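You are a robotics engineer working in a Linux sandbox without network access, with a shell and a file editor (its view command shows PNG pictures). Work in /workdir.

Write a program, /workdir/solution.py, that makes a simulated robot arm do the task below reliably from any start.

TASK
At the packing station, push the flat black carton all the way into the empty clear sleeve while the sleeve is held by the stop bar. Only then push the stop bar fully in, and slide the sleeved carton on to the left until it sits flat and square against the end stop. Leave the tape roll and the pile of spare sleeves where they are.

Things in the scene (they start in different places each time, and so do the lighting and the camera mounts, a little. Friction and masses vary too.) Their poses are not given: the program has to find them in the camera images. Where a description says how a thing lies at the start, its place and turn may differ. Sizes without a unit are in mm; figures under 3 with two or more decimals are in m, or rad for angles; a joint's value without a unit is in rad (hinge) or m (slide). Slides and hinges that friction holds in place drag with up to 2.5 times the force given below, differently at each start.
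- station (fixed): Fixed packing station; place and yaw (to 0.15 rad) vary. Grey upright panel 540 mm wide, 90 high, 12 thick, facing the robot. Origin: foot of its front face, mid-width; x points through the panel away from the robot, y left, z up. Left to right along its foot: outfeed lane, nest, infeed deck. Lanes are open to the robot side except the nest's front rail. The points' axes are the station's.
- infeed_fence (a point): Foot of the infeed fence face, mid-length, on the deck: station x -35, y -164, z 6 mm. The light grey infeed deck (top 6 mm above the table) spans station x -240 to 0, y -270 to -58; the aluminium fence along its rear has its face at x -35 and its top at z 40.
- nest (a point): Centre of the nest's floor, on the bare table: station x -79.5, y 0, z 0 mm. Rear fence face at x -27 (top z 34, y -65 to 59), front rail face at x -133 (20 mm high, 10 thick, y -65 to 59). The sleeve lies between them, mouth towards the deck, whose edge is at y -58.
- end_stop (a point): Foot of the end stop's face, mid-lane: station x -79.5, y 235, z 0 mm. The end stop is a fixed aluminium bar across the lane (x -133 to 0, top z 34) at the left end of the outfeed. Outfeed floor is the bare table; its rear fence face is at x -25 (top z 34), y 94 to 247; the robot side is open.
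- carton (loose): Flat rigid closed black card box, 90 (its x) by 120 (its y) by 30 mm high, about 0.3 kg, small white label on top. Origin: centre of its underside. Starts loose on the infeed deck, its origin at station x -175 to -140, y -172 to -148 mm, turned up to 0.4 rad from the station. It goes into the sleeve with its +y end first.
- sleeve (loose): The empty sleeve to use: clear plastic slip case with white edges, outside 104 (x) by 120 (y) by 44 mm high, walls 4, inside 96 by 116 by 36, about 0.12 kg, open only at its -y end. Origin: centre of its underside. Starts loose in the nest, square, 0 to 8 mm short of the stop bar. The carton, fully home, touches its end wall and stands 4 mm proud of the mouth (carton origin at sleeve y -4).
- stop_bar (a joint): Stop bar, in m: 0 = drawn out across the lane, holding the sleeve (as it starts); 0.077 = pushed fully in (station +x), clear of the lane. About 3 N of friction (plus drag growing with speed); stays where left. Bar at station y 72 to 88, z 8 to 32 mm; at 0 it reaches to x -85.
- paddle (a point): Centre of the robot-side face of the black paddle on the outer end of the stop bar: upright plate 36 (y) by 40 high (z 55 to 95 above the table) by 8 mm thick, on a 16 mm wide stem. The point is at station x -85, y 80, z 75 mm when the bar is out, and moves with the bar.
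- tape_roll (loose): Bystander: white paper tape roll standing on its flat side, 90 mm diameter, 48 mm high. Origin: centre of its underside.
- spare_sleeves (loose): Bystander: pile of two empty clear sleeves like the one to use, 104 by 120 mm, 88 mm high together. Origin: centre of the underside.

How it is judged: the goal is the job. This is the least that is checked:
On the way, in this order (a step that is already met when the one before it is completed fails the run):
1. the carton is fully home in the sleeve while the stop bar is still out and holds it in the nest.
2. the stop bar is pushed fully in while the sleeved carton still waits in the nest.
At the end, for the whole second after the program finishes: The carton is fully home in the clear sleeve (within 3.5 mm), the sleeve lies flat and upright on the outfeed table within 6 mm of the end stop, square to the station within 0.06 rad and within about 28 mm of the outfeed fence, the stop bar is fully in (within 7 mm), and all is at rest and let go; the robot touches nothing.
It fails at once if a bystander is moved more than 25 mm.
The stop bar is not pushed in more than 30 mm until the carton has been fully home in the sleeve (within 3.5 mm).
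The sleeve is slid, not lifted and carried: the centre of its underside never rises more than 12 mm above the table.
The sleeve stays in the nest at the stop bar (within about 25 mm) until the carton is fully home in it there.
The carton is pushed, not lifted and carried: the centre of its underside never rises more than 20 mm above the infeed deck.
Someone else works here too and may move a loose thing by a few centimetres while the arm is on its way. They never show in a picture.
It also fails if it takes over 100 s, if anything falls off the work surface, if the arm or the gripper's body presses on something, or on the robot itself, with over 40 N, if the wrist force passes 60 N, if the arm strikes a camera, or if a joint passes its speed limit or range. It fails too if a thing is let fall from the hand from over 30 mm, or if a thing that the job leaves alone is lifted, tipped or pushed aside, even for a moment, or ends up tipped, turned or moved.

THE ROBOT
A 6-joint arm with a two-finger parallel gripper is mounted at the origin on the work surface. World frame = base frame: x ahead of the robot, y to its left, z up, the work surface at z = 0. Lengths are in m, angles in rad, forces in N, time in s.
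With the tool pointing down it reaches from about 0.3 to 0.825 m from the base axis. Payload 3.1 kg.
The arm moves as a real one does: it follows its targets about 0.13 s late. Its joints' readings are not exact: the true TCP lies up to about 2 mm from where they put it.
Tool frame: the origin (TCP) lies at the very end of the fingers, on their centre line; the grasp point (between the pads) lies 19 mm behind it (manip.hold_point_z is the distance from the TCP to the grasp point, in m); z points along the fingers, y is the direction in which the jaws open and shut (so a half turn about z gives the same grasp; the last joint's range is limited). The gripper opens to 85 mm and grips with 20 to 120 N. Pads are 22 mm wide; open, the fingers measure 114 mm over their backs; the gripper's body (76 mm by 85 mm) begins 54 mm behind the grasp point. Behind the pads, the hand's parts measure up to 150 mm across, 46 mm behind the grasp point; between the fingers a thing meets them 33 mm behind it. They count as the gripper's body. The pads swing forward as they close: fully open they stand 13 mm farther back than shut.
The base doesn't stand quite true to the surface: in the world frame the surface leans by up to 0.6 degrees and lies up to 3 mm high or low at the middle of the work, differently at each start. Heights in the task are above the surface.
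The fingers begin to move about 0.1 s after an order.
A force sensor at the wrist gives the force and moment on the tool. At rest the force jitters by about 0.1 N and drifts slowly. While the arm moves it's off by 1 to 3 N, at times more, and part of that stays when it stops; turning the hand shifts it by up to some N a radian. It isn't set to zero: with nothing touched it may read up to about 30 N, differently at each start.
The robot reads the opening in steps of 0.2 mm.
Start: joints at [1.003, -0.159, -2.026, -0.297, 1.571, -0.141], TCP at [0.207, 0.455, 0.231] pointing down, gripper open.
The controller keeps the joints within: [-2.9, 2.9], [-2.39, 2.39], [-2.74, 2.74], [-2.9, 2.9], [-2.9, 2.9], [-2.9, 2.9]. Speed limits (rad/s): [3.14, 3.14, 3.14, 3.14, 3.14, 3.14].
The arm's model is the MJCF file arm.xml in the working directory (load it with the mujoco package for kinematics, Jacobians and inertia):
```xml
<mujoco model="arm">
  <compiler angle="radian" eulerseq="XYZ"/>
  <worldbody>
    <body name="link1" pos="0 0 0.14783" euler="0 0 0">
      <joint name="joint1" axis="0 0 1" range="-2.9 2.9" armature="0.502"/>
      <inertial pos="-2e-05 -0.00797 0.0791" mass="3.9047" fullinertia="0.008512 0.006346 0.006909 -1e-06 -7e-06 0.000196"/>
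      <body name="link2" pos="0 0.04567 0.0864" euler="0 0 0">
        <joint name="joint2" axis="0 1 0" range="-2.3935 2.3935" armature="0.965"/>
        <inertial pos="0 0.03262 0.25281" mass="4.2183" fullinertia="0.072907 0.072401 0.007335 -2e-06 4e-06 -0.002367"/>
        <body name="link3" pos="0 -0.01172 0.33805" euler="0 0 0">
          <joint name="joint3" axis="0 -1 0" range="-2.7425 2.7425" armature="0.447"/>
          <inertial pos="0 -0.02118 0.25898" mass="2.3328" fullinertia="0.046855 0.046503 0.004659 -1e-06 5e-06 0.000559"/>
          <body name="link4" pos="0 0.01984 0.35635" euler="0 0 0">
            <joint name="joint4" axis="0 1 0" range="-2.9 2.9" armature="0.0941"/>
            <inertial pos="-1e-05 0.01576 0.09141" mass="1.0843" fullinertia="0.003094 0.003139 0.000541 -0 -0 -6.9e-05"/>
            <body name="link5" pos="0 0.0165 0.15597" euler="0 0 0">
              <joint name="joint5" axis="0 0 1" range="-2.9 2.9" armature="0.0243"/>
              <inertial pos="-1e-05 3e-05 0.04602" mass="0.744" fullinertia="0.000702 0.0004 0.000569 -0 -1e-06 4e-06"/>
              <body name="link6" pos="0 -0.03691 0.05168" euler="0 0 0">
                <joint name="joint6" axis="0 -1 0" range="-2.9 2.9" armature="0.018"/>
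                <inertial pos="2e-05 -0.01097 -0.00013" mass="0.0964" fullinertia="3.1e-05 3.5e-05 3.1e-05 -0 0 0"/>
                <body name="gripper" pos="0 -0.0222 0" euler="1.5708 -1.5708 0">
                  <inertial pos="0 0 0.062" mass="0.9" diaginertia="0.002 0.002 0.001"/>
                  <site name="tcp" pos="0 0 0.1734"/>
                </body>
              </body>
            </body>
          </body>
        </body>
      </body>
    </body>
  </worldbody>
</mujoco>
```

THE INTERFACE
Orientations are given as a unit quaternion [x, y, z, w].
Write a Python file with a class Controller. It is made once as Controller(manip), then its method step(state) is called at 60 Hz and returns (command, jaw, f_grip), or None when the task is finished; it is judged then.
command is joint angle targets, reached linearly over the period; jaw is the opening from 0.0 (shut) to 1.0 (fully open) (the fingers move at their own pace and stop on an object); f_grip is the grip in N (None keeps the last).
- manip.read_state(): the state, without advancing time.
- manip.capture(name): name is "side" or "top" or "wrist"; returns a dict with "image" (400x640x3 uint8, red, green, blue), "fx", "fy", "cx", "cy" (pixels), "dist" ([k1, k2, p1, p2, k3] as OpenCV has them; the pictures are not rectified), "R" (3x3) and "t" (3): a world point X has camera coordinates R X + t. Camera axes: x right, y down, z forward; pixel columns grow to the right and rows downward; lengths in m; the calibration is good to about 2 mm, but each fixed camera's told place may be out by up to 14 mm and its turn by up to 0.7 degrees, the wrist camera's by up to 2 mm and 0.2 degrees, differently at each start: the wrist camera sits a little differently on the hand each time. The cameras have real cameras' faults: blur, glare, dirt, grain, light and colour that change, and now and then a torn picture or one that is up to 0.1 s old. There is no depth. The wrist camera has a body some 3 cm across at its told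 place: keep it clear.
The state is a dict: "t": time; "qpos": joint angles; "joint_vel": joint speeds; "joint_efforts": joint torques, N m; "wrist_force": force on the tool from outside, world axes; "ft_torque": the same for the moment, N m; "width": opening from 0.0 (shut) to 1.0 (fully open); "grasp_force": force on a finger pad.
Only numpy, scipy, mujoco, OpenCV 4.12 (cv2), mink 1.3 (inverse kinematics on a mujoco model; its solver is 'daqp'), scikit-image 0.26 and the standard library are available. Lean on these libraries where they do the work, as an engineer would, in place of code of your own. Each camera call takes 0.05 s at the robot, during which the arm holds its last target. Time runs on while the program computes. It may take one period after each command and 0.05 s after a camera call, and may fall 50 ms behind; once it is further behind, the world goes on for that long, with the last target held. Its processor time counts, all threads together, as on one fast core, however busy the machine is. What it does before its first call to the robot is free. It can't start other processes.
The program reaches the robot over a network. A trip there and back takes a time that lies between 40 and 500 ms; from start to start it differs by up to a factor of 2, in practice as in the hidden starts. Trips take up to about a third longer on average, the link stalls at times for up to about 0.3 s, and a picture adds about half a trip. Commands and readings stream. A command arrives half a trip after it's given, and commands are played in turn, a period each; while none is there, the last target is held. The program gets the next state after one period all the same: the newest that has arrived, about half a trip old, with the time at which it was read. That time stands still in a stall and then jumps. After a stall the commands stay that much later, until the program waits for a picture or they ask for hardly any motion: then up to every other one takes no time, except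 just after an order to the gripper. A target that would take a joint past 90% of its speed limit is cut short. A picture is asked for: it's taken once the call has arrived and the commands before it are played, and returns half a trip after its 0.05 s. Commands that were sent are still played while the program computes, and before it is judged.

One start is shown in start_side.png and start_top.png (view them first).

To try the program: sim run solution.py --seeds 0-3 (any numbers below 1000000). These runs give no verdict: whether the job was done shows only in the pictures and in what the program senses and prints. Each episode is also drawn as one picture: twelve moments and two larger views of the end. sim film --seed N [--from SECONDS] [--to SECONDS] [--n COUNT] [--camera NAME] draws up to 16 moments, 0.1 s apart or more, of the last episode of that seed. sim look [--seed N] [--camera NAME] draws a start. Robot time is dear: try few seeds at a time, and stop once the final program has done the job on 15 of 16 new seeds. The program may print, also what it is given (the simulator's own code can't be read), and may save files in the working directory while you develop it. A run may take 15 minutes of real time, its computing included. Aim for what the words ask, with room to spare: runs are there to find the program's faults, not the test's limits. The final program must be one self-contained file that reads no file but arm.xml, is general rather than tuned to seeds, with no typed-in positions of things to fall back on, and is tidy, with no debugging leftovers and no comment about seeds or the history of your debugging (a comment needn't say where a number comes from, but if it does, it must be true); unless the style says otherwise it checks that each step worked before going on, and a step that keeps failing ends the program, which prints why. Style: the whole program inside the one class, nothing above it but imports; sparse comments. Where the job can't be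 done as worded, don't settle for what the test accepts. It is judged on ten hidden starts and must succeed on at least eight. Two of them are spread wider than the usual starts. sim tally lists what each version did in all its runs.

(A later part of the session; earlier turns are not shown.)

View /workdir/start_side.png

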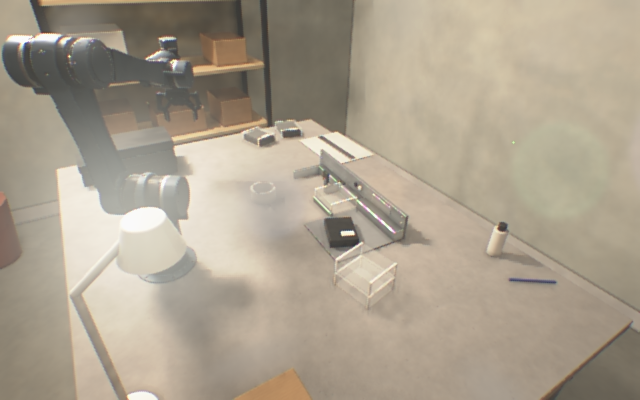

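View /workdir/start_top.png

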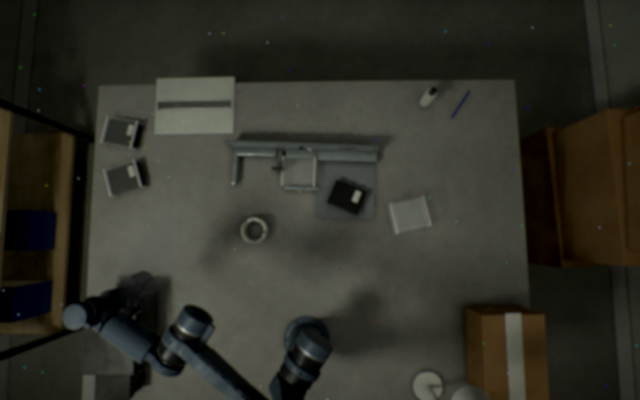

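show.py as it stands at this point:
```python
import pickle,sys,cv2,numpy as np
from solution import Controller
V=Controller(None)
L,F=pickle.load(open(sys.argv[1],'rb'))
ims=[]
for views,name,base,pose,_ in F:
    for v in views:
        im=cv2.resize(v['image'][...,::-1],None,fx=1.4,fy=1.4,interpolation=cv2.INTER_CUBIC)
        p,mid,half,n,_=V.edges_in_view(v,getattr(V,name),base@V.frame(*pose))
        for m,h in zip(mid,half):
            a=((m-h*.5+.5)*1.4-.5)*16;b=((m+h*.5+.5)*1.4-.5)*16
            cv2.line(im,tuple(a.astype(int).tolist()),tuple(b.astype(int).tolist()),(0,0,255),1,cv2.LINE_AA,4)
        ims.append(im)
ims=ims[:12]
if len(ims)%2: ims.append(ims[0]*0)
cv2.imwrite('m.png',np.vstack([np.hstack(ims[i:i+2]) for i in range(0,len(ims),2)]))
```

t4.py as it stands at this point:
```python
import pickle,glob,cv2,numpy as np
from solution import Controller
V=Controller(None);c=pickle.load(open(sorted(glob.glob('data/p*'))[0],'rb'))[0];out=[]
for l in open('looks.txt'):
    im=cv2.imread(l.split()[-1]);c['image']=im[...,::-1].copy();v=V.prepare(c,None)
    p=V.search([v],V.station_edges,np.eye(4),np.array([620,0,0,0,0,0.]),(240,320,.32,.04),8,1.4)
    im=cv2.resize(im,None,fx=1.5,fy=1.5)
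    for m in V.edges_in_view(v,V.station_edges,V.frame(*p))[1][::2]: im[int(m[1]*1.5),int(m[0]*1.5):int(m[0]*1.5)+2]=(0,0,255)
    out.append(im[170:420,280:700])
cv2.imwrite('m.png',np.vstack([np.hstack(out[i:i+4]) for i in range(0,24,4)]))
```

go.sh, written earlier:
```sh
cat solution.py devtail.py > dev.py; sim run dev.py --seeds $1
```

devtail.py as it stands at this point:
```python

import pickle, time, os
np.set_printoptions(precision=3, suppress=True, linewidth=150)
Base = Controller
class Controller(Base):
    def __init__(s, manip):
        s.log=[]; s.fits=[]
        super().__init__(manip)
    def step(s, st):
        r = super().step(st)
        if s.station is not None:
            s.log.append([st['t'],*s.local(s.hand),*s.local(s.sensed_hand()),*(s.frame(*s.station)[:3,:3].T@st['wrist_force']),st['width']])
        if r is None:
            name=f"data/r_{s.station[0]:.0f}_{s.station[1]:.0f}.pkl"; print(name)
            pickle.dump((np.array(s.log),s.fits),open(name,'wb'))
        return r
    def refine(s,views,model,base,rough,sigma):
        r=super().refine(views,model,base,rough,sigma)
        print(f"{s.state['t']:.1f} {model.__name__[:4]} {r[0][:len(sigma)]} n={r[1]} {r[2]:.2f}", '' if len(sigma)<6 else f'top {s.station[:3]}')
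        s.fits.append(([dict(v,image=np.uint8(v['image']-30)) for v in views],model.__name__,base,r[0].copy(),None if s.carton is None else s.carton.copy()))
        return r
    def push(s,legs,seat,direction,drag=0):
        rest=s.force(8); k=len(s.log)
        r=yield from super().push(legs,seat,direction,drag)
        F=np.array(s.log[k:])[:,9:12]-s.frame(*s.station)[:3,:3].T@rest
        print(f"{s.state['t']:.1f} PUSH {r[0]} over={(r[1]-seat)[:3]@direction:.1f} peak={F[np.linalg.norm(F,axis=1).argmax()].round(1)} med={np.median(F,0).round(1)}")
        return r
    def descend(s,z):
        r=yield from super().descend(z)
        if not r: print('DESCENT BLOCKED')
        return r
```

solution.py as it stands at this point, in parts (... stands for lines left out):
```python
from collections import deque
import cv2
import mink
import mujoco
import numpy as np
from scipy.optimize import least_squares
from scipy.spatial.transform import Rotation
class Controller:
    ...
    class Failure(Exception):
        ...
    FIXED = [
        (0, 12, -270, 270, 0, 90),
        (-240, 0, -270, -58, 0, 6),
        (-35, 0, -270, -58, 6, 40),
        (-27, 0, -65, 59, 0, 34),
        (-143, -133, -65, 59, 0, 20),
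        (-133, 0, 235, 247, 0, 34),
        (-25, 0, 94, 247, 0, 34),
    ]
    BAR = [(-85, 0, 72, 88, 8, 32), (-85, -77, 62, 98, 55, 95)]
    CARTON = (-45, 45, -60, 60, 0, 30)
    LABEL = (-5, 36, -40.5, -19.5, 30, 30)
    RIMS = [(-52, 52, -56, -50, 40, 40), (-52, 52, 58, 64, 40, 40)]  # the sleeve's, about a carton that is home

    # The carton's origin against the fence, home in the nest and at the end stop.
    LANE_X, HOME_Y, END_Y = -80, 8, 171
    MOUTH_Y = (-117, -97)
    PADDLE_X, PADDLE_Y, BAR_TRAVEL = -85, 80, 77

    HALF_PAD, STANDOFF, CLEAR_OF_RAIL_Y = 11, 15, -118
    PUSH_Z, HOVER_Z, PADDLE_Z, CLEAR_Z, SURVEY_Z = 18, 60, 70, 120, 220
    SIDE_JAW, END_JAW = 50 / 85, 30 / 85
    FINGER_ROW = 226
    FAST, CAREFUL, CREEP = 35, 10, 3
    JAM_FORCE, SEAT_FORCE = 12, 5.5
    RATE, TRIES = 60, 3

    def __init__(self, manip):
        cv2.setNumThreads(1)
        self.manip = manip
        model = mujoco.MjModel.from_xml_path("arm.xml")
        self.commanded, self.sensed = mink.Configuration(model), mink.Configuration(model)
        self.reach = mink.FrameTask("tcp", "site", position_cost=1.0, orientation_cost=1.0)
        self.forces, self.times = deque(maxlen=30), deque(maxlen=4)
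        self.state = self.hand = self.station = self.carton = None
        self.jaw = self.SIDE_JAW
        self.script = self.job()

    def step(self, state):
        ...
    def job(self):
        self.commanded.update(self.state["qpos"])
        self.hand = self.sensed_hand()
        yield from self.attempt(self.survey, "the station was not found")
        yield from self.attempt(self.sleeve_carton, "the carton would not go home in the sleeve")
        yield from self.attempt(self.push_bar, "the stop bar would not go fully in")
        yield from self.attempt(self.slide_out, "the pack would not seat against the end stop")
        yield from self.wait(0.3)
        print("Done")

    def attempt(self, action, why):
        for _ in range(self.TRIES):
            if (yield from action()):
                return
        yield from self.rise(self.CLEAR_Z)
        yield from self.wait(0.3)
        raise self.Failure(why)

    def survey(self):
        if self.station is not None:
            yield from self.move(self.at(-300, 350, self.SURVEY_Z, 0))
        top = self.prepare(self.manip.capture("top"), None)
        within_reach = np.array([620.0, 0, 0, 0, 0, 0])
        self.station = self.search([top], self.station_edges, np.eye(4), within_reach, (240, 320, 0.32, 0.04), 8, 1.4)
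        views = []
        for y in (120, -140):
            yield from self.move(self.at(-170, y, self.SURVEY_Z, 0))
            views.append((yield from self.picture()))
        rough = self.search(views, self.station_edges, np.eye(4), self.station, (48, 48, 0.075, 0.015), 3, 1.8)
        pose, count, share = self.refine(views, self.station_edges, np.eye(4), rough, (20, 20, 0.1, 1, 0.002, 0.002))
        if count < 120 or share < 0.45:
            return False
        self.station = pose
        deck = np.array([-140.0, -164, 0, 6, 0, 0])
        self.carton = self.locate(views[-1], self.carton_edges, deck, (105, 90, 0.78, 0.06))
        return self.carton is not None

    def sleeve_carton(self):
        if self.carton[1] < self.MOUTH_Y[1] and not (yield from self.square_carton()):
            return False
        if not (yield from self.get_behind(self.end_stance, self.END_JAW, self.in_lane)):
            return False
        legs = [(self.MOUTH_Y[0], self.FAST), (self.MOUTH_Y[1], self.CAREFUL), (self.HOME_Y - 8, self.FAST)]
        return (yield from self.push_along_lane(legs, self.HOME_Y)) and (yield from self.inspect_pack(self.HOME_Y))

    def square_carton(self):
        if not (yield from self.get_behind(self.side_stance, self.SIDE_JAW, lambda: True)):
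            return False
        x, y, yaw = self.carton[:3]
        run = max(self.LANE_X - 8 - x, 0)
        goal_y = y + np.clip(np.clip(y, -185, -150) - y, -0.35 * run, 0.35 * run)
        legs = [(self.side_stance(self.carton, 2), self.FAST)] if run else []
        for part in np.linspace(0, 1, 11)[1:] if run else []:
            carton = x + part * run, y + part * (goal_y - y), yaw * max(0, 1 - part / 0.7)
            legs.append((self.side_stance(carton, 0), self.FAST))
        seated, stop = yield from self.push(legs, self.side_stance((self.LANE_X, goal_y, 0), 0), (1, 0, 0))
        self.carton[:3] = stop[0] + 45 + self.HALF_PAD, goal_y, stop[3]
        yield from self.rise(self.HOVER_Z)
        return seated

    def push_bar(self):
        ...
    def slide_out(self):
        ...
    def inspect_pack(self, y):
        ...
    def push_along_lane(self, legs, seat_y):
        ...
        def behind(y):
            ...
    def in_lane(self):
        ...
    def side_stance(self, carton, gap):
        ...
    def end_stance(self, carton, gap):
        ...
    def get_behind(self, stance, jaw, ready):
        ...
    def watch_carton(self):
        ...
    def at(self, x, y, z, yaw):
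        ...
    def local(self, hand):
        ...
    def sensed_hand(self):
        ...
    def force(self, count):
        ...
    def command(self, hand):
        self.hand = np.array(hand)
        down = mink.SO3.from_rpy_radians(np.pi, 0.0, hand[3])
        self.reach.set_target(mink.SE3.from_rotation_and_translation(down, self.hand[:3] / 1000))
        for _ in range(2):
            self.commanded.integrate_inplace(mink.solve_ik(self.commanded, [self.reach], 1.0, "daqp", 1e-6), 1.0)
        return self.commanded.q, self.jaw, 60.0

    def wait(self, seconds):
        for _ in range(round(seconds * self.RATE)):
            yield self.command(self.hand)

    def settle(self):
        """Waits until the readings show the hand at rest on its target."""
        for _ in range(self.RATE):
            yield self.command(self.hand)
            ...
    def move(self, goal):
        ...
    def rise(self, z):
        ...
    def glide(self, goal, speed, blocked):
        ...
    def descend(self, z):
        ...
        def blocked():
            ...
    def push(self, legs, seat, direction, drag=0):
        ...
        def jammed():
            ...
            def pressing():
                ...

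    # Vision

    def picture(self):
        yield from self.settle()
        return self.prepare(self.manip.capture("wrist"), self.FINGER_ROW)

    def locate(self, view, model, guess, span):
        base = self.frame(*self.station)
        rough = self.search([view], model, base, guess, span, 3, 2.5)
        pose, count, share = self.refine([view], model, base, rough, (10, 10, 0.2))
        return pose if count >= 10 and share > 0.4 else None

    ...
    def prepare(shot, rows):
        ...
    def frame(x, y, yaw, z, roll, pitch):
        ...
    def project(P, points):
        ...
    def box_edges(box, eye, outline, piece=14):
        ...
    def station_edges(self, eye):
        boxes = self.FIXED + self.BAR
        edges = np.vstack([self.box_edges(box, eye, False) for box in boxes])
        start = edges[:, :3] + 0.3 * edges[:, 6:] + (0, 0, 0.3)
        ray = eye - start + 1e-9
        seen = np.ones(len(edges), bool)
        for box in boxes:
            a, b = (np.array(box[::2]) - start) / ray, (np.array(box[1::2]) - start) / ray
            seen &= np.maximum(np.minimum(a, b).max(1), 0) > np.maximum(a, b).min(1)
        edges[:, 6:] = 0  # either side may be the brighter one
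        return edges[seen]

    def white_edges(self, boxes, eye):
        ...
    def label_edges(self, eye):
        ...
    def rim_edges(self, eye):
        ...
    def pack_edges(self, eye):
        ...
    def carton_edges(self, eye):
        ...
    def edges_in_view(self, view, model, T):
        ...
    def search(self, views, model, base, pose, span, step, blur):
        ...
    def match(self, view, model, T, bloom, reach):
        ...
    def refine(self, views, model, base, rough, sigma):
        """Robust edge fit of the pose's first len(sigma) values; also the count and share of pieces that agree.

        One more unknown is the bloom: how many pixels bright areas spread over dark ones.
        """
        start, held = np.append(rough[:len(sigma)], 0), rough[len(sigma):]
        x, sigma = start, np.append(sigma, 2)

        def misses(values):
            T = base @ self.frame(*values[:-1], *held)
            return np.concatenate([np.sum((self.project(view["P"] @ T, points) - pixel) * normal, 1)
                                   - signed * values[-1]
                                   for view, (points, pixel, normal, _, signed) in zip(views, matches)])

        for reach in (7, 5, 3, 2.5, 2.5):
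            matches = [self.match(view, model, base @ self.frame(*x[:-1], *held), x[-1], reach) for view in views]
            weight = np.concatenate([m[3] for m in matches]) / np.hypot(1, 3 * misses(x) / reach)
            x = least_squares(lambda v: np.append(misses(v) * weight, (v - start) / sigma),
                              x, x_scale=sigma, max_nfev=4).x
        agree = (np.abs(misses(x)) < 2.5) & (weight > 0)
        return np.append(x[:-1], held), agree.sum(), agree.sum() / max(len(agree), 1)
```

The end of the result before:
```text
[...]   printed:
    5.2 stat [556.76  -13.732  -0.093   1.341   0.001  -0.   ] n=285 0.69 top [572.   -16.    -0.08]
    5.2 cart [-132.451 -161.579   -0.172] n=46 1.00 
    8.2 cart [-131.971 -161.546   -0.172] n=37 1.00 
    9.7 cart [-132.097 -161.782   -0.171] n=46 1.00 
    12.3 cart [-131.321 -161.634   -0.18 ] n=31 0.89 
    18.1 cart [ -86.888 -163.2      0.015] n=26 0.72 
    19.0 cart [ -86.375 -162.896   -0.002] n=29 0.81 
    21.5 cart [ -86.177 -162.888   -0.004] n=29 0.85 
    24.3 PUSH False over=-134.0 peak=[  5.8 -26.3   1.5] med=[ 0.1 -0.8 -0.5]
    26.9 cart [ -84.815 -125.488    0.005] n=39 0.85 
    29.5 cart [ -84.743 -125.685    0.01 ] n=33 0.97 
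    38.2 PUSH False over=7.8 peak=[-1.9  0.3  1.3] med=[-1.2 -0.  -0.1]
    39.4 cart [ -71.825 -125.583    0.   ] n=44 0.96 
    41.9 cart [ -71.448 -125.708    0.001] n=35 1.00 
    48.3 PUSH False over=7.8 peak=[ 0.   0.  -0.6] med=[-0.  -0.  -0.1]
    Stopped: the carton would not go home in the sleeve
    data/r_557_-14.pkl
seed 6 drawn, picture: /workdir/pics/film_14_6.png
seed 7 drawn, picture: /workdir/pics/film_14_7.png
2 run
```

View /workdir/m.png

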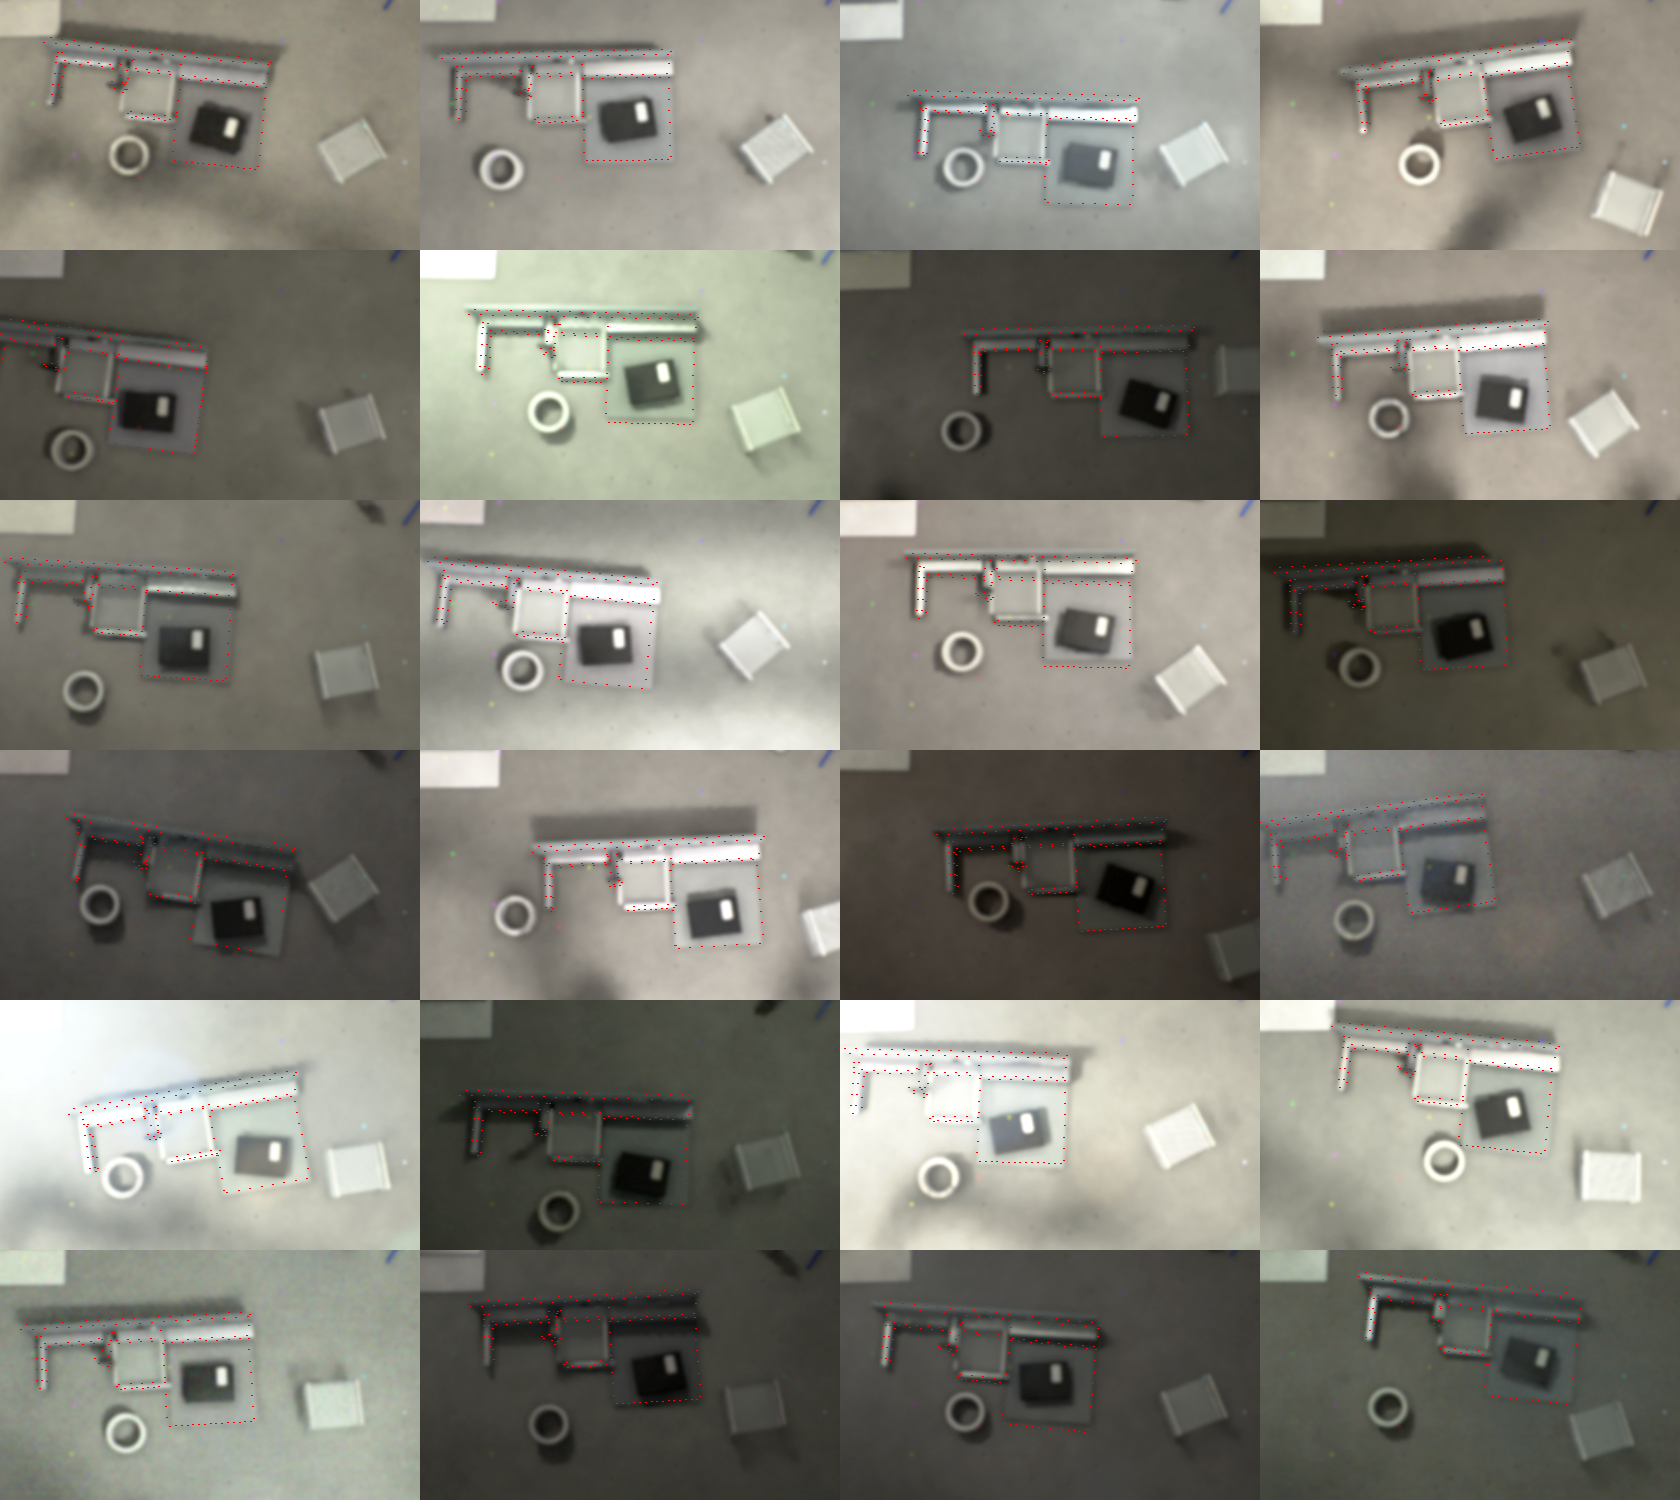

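```bash
cd /workdir; python show.py data/r_557_-14.pkl; python -c "
import cv2;m=cv2.imread('m.png');cv2.imwrite('m.png',m[:950])"
```

View /workdir/m.png

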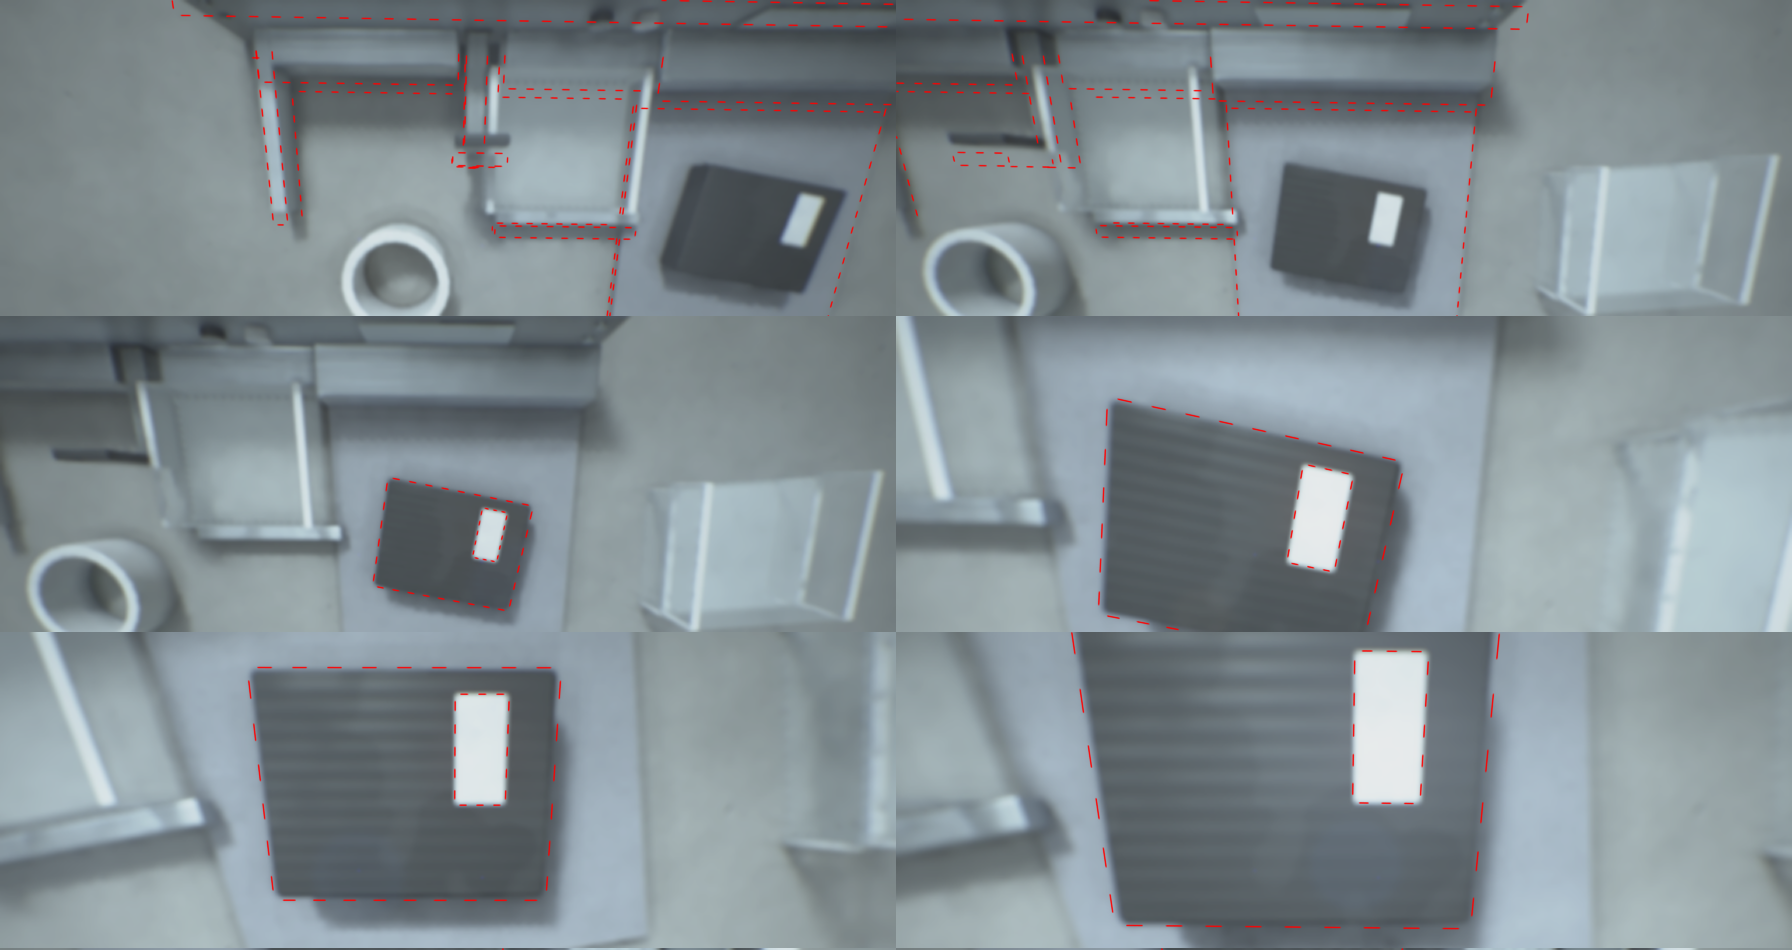

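```bash
cd /workdir; python - <<'E'
s=open('solution.py').read()
def rep(a,b):
    global s
    assert s.count(a)==1,a
    s=s.replace(a,b)
rep("""        start = edges[:, :3] + 0.3 * edges[:, 6:] + (0, 0, 0.3)
""","""        start = edges[:, :3] + 0.002 * (eye - edges[:, :3]) + (0, 0, 0.3)
""")
i=s.index("    def survey");j=s.index("    def sleeve_carton")
s=s[:i]+'''    def survey(self):
        world = np.eye(4)
        if self.station is not None:
            yield from self.move(self.start)
            yield from self.settle()
        top = self.prepare(self.manip.capture("top"), None)
        within_reach = np.array([620.0, 0, 0, 0, 0, 0])
        self.station = self.search([top], self.station_edges, world, within_reach, (240, 320, 0.32, 0.04), 8, 1.4)
        views = []
        for x, y in ((-130, 120), (-195, -140)):
            yield from self.move(self.at(x, y, self.SURVEY_Z, 0))
            views.append((yield from self.picture()))
        rough = self.search(views, self.station_edges, world, self.station, (48, 48, 0.075, 0.015), 3, 1.8)
        # Shadows run beside the rails and look like them, so neighbouring fits compete.
        fits = [self.refine(views, self.station_edges, world, rough + (dx, dy, 0, 0, 0, 0), self.STATION_SIGMA)
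                for dx, dy in ((0, 0), (-11, 0), (11, 0), (0, -11), (0, 11))]
        pose, count, share = max(fits, key=lambda fit: fit[2])
        if count < 150 or share < 0.78:
            return False
        self.station = pose
        deck = np.array([-140.0, -164, 0, 6, 0, 0])
        self.carton = self.locate(views[-1], self.carton_edges, deck, (105, 90, 0.78, 0.06))
        return self.carton is not None

'''+s[j:]
rep("self.hand = self.sensed_hand()\n","self.hand = self.start = self.sensed_hand()\n")
rep("self.state = self.hand = self.station","self.state = self.start = self.hand = self.station")
rep("    FINGER_ROW = 226\n","    FINGER_ROW = 226\n    STATION_SIGMA = (20, 20, 0.1, 1, 0.002, 0.002)\n")
open('solution.py','w').write(s)
E
cat > t5.py <<'E'
import pickle,glob,time,numpy as np
from solution import Controller
V=Controller(None);np.set_printoptions(precision=3,suppress=True);I=np.eye(4)
for f in sorted(glob.glob('data/r_*')):
    L,F=pickle.load(open(f,'rb'));views,name,base,pose,_=F[0]
    views=[dict(v,image=np.float32(v['image'])+30) for v in views]
    r=V.search(views,V.station_edges,I,pose*(1,1,1,0,0,0),(48,48,.075,.015),3,1.8);t=time.time()
    fits=[V.refine(views,V.station_edges,I,r+(dx,dy,0,0,0,0),V.STATION_SIGMA) for dx,dy in ((0,0),(-11,0),(11,0),(0,-11),(0,11))]
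    print(f,(r-pose)[:2],' | '.join(f"{a[0]-pose[0]:.1f},{a[1]-pose[1]:.1f} {s:.2f}" for a,n,s in fits),round(time.time()-t,2))
E
python t5.py; python t4.py
```

View /workdir/m.png

```text
data/r_557_-14.pkl [15.  0.] 13.7,-0.7 0.93 | 3.1,-0.1 0.78 | 24.3,-0.9 0.71 | 13.2,-11.6 0.78 | 14.8,9.2 0.75 0.45
data/r_591_62.pkl [0. 0.] -0.2,-0.4 0.95 | -11.7,0.7 0.64 | 9.6,-0.1 0.64 | -1.2,-11.2 0.81 | 1.9,12.5 0.74 0.38
data/r_608_42.pkl [0. 0.] -0.1,-0.0 0.95 | -9.2,1.4 0.89 | 8.2,-1.3 0.71 | -1.0,-10.7 0.78 | 1.4,13.2 0.77 0.35
data/r_608_98.pkl [0. 0.] -0.0,0.0 0.96 | -10.8,-0.1 0.83 | 9.8,-0.1 0.81 | 0.1,-12.8 0.78 | -0.3,12.3 0.81 0.3
data/r_652_58.pkl [0. 0.] -0.1,0.0 0.94 | -11.3,1.6 0.73 | 8.5,-0.6 0.65 | -1.3,-11.5 0.80 | 1.4,12.3 0.79 0.3
data/r_675_12.pkl [0. 0.] -0.3,0.1 0.96 | -10.6,0.6 0.73 | 8.5,-0.5 0.68 | -1.2,-11.9 0.79 | 0.4,12.8 0.79 0.42
data/r_682_52.pkl [0. 0.] 0.1,-0.2 0.92 | -9.6,-1.4 0.84 | 9.0,1.2 0.66 | 1.5,-11.6 0.77 | -1.6,10.9 0.78 0.51
data/r_695_-25.pkl [0. 0.] -0.2,0.0 0.92 | -10.3,0.0 0.74 | 8.7,-0.6 0.74 | -0.2,-10.5 0.83 | 0.5,11.3 0.80 0.48
```

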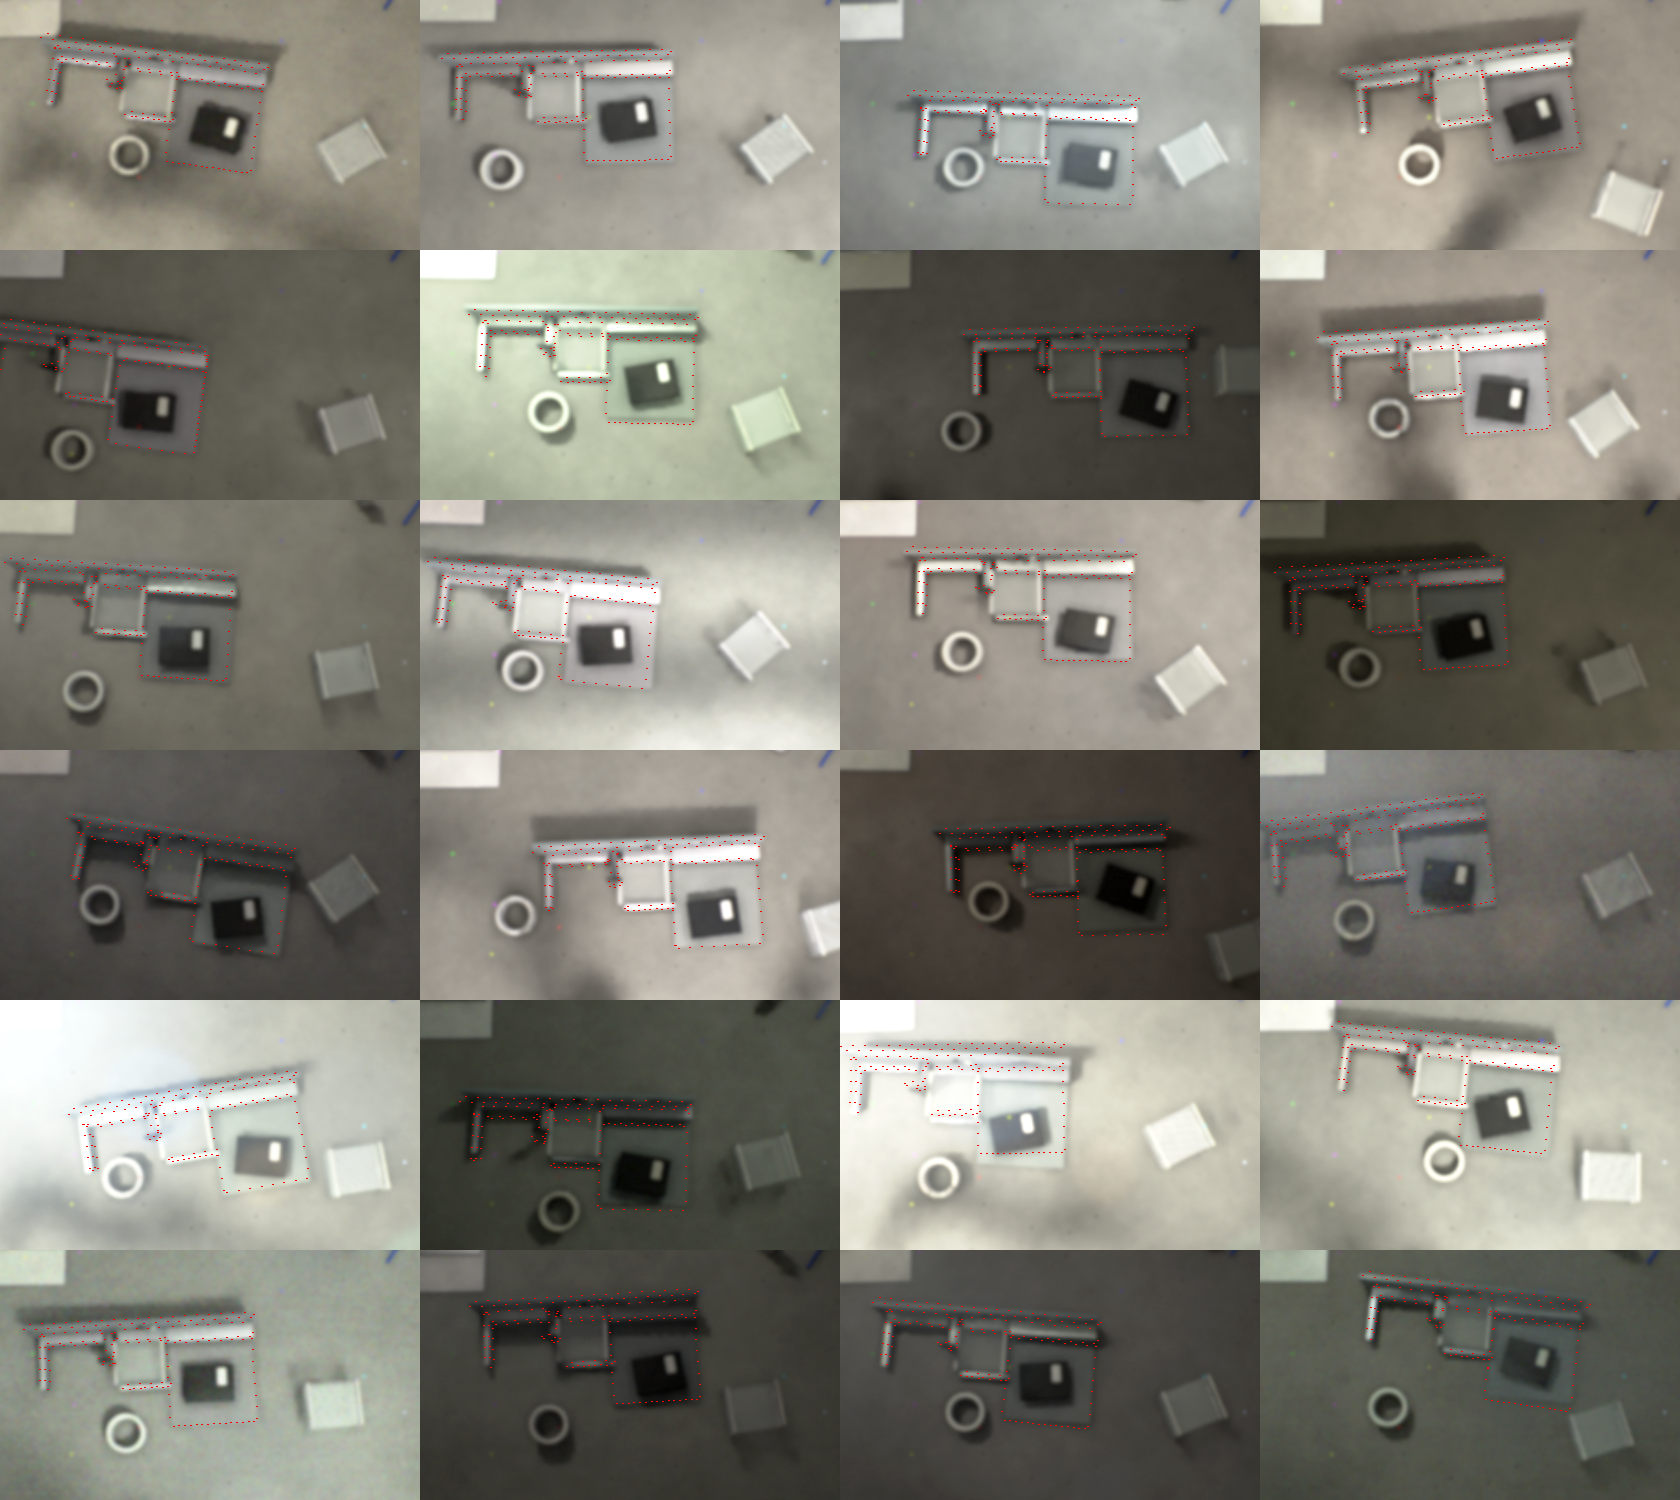

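```bash
cd /workdir; sed -i 's/(48, 48, 0.075, 0.015)/(75, 75, 0.09, 0.015)/' solution.py; sed -i 's/(48,48,.075,.015)/(75,75,.09,.015)/' t5.py; cp solution.py keep.py
for e in "np.sum(agree*np.concatenate([m[3] for m in matches]))" "np.sum(weight*agree)" ; do sed "s|agree.sum() / max|$e / max|" keep.py > solution.py; python t5.py; done; cp keep.py solution.py
```

```text
data/r_557_-14.pkl [15.  0.] 13.7,-0.7 0.61 | 3.1,-0.1 0.42 | 24.3,-0.9 0.37 | 13.2,-11.6 0.47 | 14.8,9.2 0.46 0.48
data/r_591_62.pkl [0. 0.] -0.2,-0.4 0.59 | -11.7,0.7 0.33 | 9.6,-0.1 0.36 | -1.2,-11.2 0.48 | 1.9,12.5 0.44 0.45
data/r_608_42.pkl [0. 0.] -0.1,-0.0 0.68 | -9.2,1.4 0.52 | 8.2,-1.3 0.47 | -1.0,-10.7 0.50 | 1.4,13.2 0.48 0.39
data/r_608_98.pkl [0. 0.] -0.0,0.0 0.68 | -10.8,-0.1 0.52 | 9.8,-0.1 0.51 | 0.1,-12.8 0.52 | -0.3,12.3 0.50 0.36
data/r_652_58.pkl [0. 0.] -0.1,0.0 0.66 | -11.3,1.6 0.41 | 8.5,-0.6 0.40 | -1.3,-11.5 0.53 | 1.4,12.3 0.52 0.44
data/r_675_12.pkl [0. 0.] -0.3,0.1 0.69 | -10.6,0.6 0.41 | 8.5,-0.5 0.44 | -1.2,-11.9 0.54 | 0.4,12.8 0.51 0.26
data/r_682_52.pkl [0. 0.] 0.1,-0.2 0.63 | -9.6,-1.4 0.45 | 9.0,1.2 0.39 | 1.5,-11.6 0.50 | -1.6,10.9 0.49 0.44
data/r_695_-25.pkl [0. 0.] -0.2,0.0 0.59 | -10.3,0.0 0.38 | 8.7,-0.6 0.43 | -0.2,-10.5 0.48 | 0.5,11.3 0.46 0.25
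data/r_557_-14.pkl [15.  0.] 13.7,-0.7 0.43 | 3.1,-0.1 0.29 | 24.3,-0.9 0.27 | 13.2,-11.6 0.32 | 14.8,9.2 0.30 0.25
data/r_591_62.pkl [0. 0.] -0.2,-0.4 0.39 | -11.7,0.7 0.22 | 9.6,-0.1 0.24 | -1.2,-11.2 0.30 | 1.9,12.5 0.30 0.25
data/r_608_42.pkl [0. 0.] -0.1,-0.0 0.50 | -9.2,1.4 0.37 | 8.2,-1.3 0.34 | -1.0,-10.7 0.35 | 1.4,13.2 0.35 0.33
data/r_608_98.pkl [0. 0.] -0.0,0.0 0.50 | -10.8,-0.1 0.38 | 9.8,-0.1 0.39 | 0.1,-12.8 0.37 | -0.3,12.3 0.34 0.26
data/r_652_58.pkl [0. 0.] -0.1,0.0 0.46 | -11.3,1.6 0.29 | 8.5,-0.6 0.28 | -1.3,-11.5 0.36 | 1.4,12.3 0.36 0.39
data/r_675_12.pkl [0. 0.] -0.3,0.1 0.49 | -10.6,0.6 0.29 | 8.5,-0.5 0.32 | -1.2,-11.9 0.38 | 0.4,12.8 0.36 0.27
data/r_682_52.pkl [0. 0.] 0.1,-0.2 0.46 | -9.6,-1.4 0.31 | 9.0,1.2 0.29 | 1.5,-11.6 0.37 | -1.6,10.9 0.37 0.38
data/r_695_-25.pkl [0. 0.] -0.2,0.0 0.44 | -10.3,0.0 0.26 | 8.7,-0.6 0.33 | -0.2,-10.5 0.35 | 0.5,11.3 0.33 0.3
```

```bash
cd /workdir; python - <<'E'
s=open('solution.py').read()
def rep(a,b):
    global s
    assert s.count(a)==1,a
    s=s.replace(a,b)
i=s.index("        views = []\n");j=s.index("        deck = np.array")
s=s[:i]+'''        for _ in range(2):
            views = []
            for x, y in ((-130, 120), (-195, -140)):
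                yield from self.move(self.at(x, y, self.SURVEY_Z, 0))
                views.append((yield from self.picture()))
            guess, (self.station, count, share, _) = self.station, self.fit_station(views)
            found = count > 150 and share > 0.78
            if found and np.hypot(*(self.station - guess)[:2]) < 30:
                break
        if not found:
            return False
'''+s[j:]
rep("        world = np.eye(4)\n","")
rep("self.search([top], self.station_edges, world, within_reach, (240, 320, 0.32, 0.04), 8, 1.4)","self.search([top], self.station_edges, self.WORLD, within_reach, (240, 320, 0.32, 0.04), 8, 1.4)")
rep("    STATION_SIGMA = (20, 20, 0.1, 1, 0.002, 0.002)\n","    WORLD = np.eye(4)\n")
rep("    def locate(",'''    def fit_station(self, views):
        guess = self.station * (1, 1, 1, 0, 0, 0)
        rough = self.search(views, self.station_edges, self.WORLD, guess, (75, 75, 0.09, 0.015), 3, 1.8)
        # Shadows run beside the rails and look like them, so neighbouring fits compete.
        starts = [rough + (dx, dy, 0, 0, 0, 0) for dx, dy in ((0, 0), (-11, 0), (11, 0), (0, -11), (0, 11))]
        sigma = 20, 20, 0.1, 1, 0.002, 0.002
        return max((self.refine(views, self.station_edges, self.WORLD, start, sigma) for start in starts),
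                   key=lambda fit: fit[3])

    def locate(''')
rep("pose, count, share = self.refine([view]","pose, count, share, _ = self.refine([view]")
rep("""        return np.append(x[:-1], held), agree.sum(), agree.sum() / max(len(agree), 1)
""","""        pieces = max(len(agree), 1)
        return np.append(x[:-1], held), agree.sum(), agree.sum() / pieces, weight[agree].sum() / pieces
""")
rep("""values; also the count and share of pieces that agree.

        One more unknown is the bloom: how many pixels bright areas spread over dark ones.
""","""values and of the bloom of bright areas, in pixels.

        Returns the pose and the count, share and strength-weighted share of the edge pieces that agree with it.
""")
rep("goal_y = y + np.clip(np.clip(y, -185, -150) - y,","goal_y = y + np.clip(self.SQUARED_Y - y,")
rep("""    # The carton's origin against the fence, home in the nest and at the end stop.
    LANE_X, HOME_Y, END_Y = -80, 8, 171
""","""    # Where the carton's origin is to go in the station's frame: against the fence, home in the nest, at the end stop.
    LANE_X, SQUARED_Y, HOME_Y, END_Y = -80, -150, 8, 171
""")
rep("= 18, 60, 70, 120, 220","= 19, 60, 70, 120, 220")
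open('solution.py','w').write(s)
d=open('devtail.py').read()
d=d.replace("        r=super().refine(views,model,base,rough,sigma)\n","        r=super().refine(views,model,base,rough,sigma)\n        if len(sigma)==6: return r\n")
d=d.replace("    def push(","""    def fit_station(s,views):
        r=super().fit_station(views); print('station',r[0],r[1],round(r[2],2),round(r[3],2),'from',s.station[:3])
        s.fits.append(([dict(v,image=np.uint8(v['image']-30)) for v in views],'station_edges',np.eye(4),r[0].copy(),None))
        return r
    def push(""")
open('devtail.py','w').write(d)
E
sh go.sh 7,112,118,106
```

```text
seed 7: ran (65.71 s, 0.86 s of it while the program computed)
  peaks (forces smoothed over 0.04 s; joint_speed as a share of its limit): {'wrist_N': 28.39, 'joint_speed': 0.7}
  printed:
    station [570.655 -14.508  -0.084   2.554   0.002   0.   ] 410 0.91 0.44 from [564.   -16.    -0.12]
    5.4 cart [-148.278 -160.728   -0.174] n=46 1.00 
    8.3 cart [-147.755 -160.874   -0.179] n=46 1.00 
    10.6 cart [-146.56  -160.527   -0.198] n=27 0.77 
    17.1 PUSH True over=0.4 peak=[-17.2   3.8  15.8] med=[-1.6 -0.   1.2]
    19.7 cart [ -80.228 -152.896   -0.011] n=36 1.00 
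    22.1 cart [ -80.127 -152.7     -0.023] n=27 0.79 
    32.3 PUSH True over=-1.2 peak=[-1.3 -8.5  0.9] med=[-0.3 -1.8  0.2]
    34.1 labe [-82.352   6.392   0.001] n=16 1.00 
    34.1 rim_ [-81.05    6.458   0.003] n=51 0.91 
    45.9 PUSH True over=-0.4 peak=[-20.6  -1.8  12.8] med=[-3.5 -0.2  2.4]
    49.4 pack [-81.871   6.36   -0.002] n=44 1.00 
    51.8 pack [-81.772   6.362  -0.   ] n=44 1.00 
    61.7 PUSH True over=-1.3 peak=[-4.6 -9.9  6.3] med=[-0.1 -2.1  1.5]
    63.5 labe [-82.535 169.048  -0.002] n=16 1.00 
    63.5 rim_ [-81.792 169.617   0.001] n=56 1.00 
    Done
    data/r_571_-15.pkl
seed 112: ran (66.75 s, 0.93 s of it while the program computed)
  peaks (forces smoothed over 0.04 s; joint_speed as a share of its limit): {'wrist_N': 31.1, 'joint_speed': 0.69}
  printed:
    station [580.067 -23.646  -0.145  -1.235  -0.     -0.001] 420 0.92 0.46 from [580.    -8.    -0.16]
    5.4 cart [-165.071 -154.37     0.258] n=46 1.00 
    8.2 cart [-165.022 -154.575    0.262] n=45 0.98 
    10.6 cart [-163.997 -153.981    0.238] n=29 0.83 
    17.3 PUSH True over=-0.6 peak=[-15.4   2.5  14.3] med=[-1.7 -0.1  1.5]
    20.0 cart [ -79.747 -150.094   -0.009] n=36 1.00 
    22.4 cart [ -79.454 -150.034   -0.016] n=31 0.91 
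    33.1 PUSH True over=0.7 peak=[-2.1 -7.9  0.6] med=[-0.2 -1.1 -0.6]
    34.8 labe [-82.04    8.909   0.001] n=16 1.00 
    34.8 rim_ [-80.159   9.033  -0.001] n=51 0.91 
    46.5 PUSH True over=-1.1 peak=[-24.4  -3.2  19.4] med=[-6.5 -0.6  6.2]
    49.9 pack [-81.409   8.836  -0.003] n=43 0.98 
    52.2 pack [-81.437   8.89   -0.003] n=43 0.98 
    62.5 PUSH True over=0.6 peak=[ -5.2 -10.3   4.6] med=[ 0.  -1.4 -0.1]
    64.6 labe [-81.514 171.768   0.001] n=16 1.00 
    64.6 rim_ [-79.912 171.869  -0.002] n=56 1.00 
    Done
    data/r_580_-24.pkl
seed 118: ran (64.15 s, 0.63 s of it while the program computed)
  peaks (forces smoothed over 0.04 s; joint_speed as a share of its limit): {'wrist_N': 27.0, 'joint_speed': 0.67}
  printed:
    station [650.287 154.394  -0.089   0.187   0.002  -0.002] 423 0.91 0.43 from [652.   160.    -0.08]
    4.6 cart [-159.1   -151.159    0.234] n=39 0.85 
    7.1 cart [-158.981 -151.61     0.238] n=46 1.00 
    9.6 cart [-158.572 -151.314    0.23 ] n=31 0.89 
    16.6 PUSH True over=1.3 peak=[-19.3  -2.1  16.3] med=[-2.2 -0.1  1.6]
    19.4 cart [ -78.919 -150.855   -0.006] n=36 1.00 
    21.6 cart [ -78.542 -150.814   -0.005] n=24 0.71 
    31.7 PUSH True over=-1.0 peak=[-3.3 -8.   6.6] med=[-0.2 -1.8  0.5]
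    33.7 labe [-81.311   6.763  -0.002] n=16 1.00 
    33.7 rim_ [-79.955   6.898  -0.003] n=53 0.95 
    45.4 PUSH True over=0.2 peak=[-22.2  -7.8  14.6] med=[-7.3 -2.2  5.2]
    48.7 pack [-80.951   6.804  -0.002] n=43 0.98 
    50.9 pack [-80.767   6.978  -0.003] n=43 0.98 
    60.3 PUSH True over=-1.1 peak=[-6.8 -9.8  8.5] med=[-0.1 -3.   2.4]
    62.1 labe [-81.733 169.6    -0.005] n=16 1.00 
    62.1 rim_ [-80.867 169.879   0.004] n=49 0.88 
    Done
    data/r_650_154.pkl
seed 106: ran (64.72 s, 0.73 s of it while the program computed)
  peaks (forces smoothed over 0.04 s; joint_speed as a share of its limit): {'wrist_N': 33.22, 'joint_speed': 0.69}
  printed:
    station [ 598.49  -141.716   -0.012    0.934    0.004   -0.001] 408 0.9 0.47 from [ 596.   -152.     -0.04]
    5.1 cart [-163.23  -170.987   -0.352] n=45 0.98 
    7.8 cart [-163.505 -171.72    -0.35 ] n=46 1.00 
    10.0 cart [-163.173 -171.701   -0.361] n=30 0.86 
    16.6 PUSH True over=0.4 peak=[-13.7   5.1  11.5] med=[-1.6 -0.2  1.2]
    19.1 cart [ -78.727 -151.554   -0.008] n=33 0.92 
    21.5 cart [ -78.083 -151.633   -0.007] n=28 0.82 
    31.2 PUSH True over=-1.2 peak=[ 0.2 -7.7 -1.7] med=[-0.4 -1.3 -0.1]
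    33.1 labe [-81.835   7.025  -0.009] n=16 1.00 
    33.1 rim_ [-80.101   7.093  -0.007] n=48 0.86 
    45.5 PUSH True over=-0.5 peak=[-26.    4.8  18.9] med=[-7.6  1.5  6.2]
    48.9 pack [-81.513   6.709  -0.005] n=43 0.98 
    51.1 pack [-81.272   6.653  -0.004] n=43 0.98 
    61.0 PUSH True over=-1.3 peak=[-2.  -8.6  1.7] med=[ 0.  -1.6  0.2]
    62.7 labe [-81.953 169.788  -0.006] n=16 1.00 
    62.7 rim_ [-80.834 169.942  -0.006] n=44 0.79 
    Done
    data/r_598_-142.pkl
seed 7 drawn, picture: /workdir/pics/film_18_7.png
seed 106 drawn, picture: /workdir/pics/film_18_106.png
seed 112 drawn, picture: /workdir/pics/film_18_112.png
seed 118 drawn, picture: /workdir/pics/film_18_118.png
4 run
```

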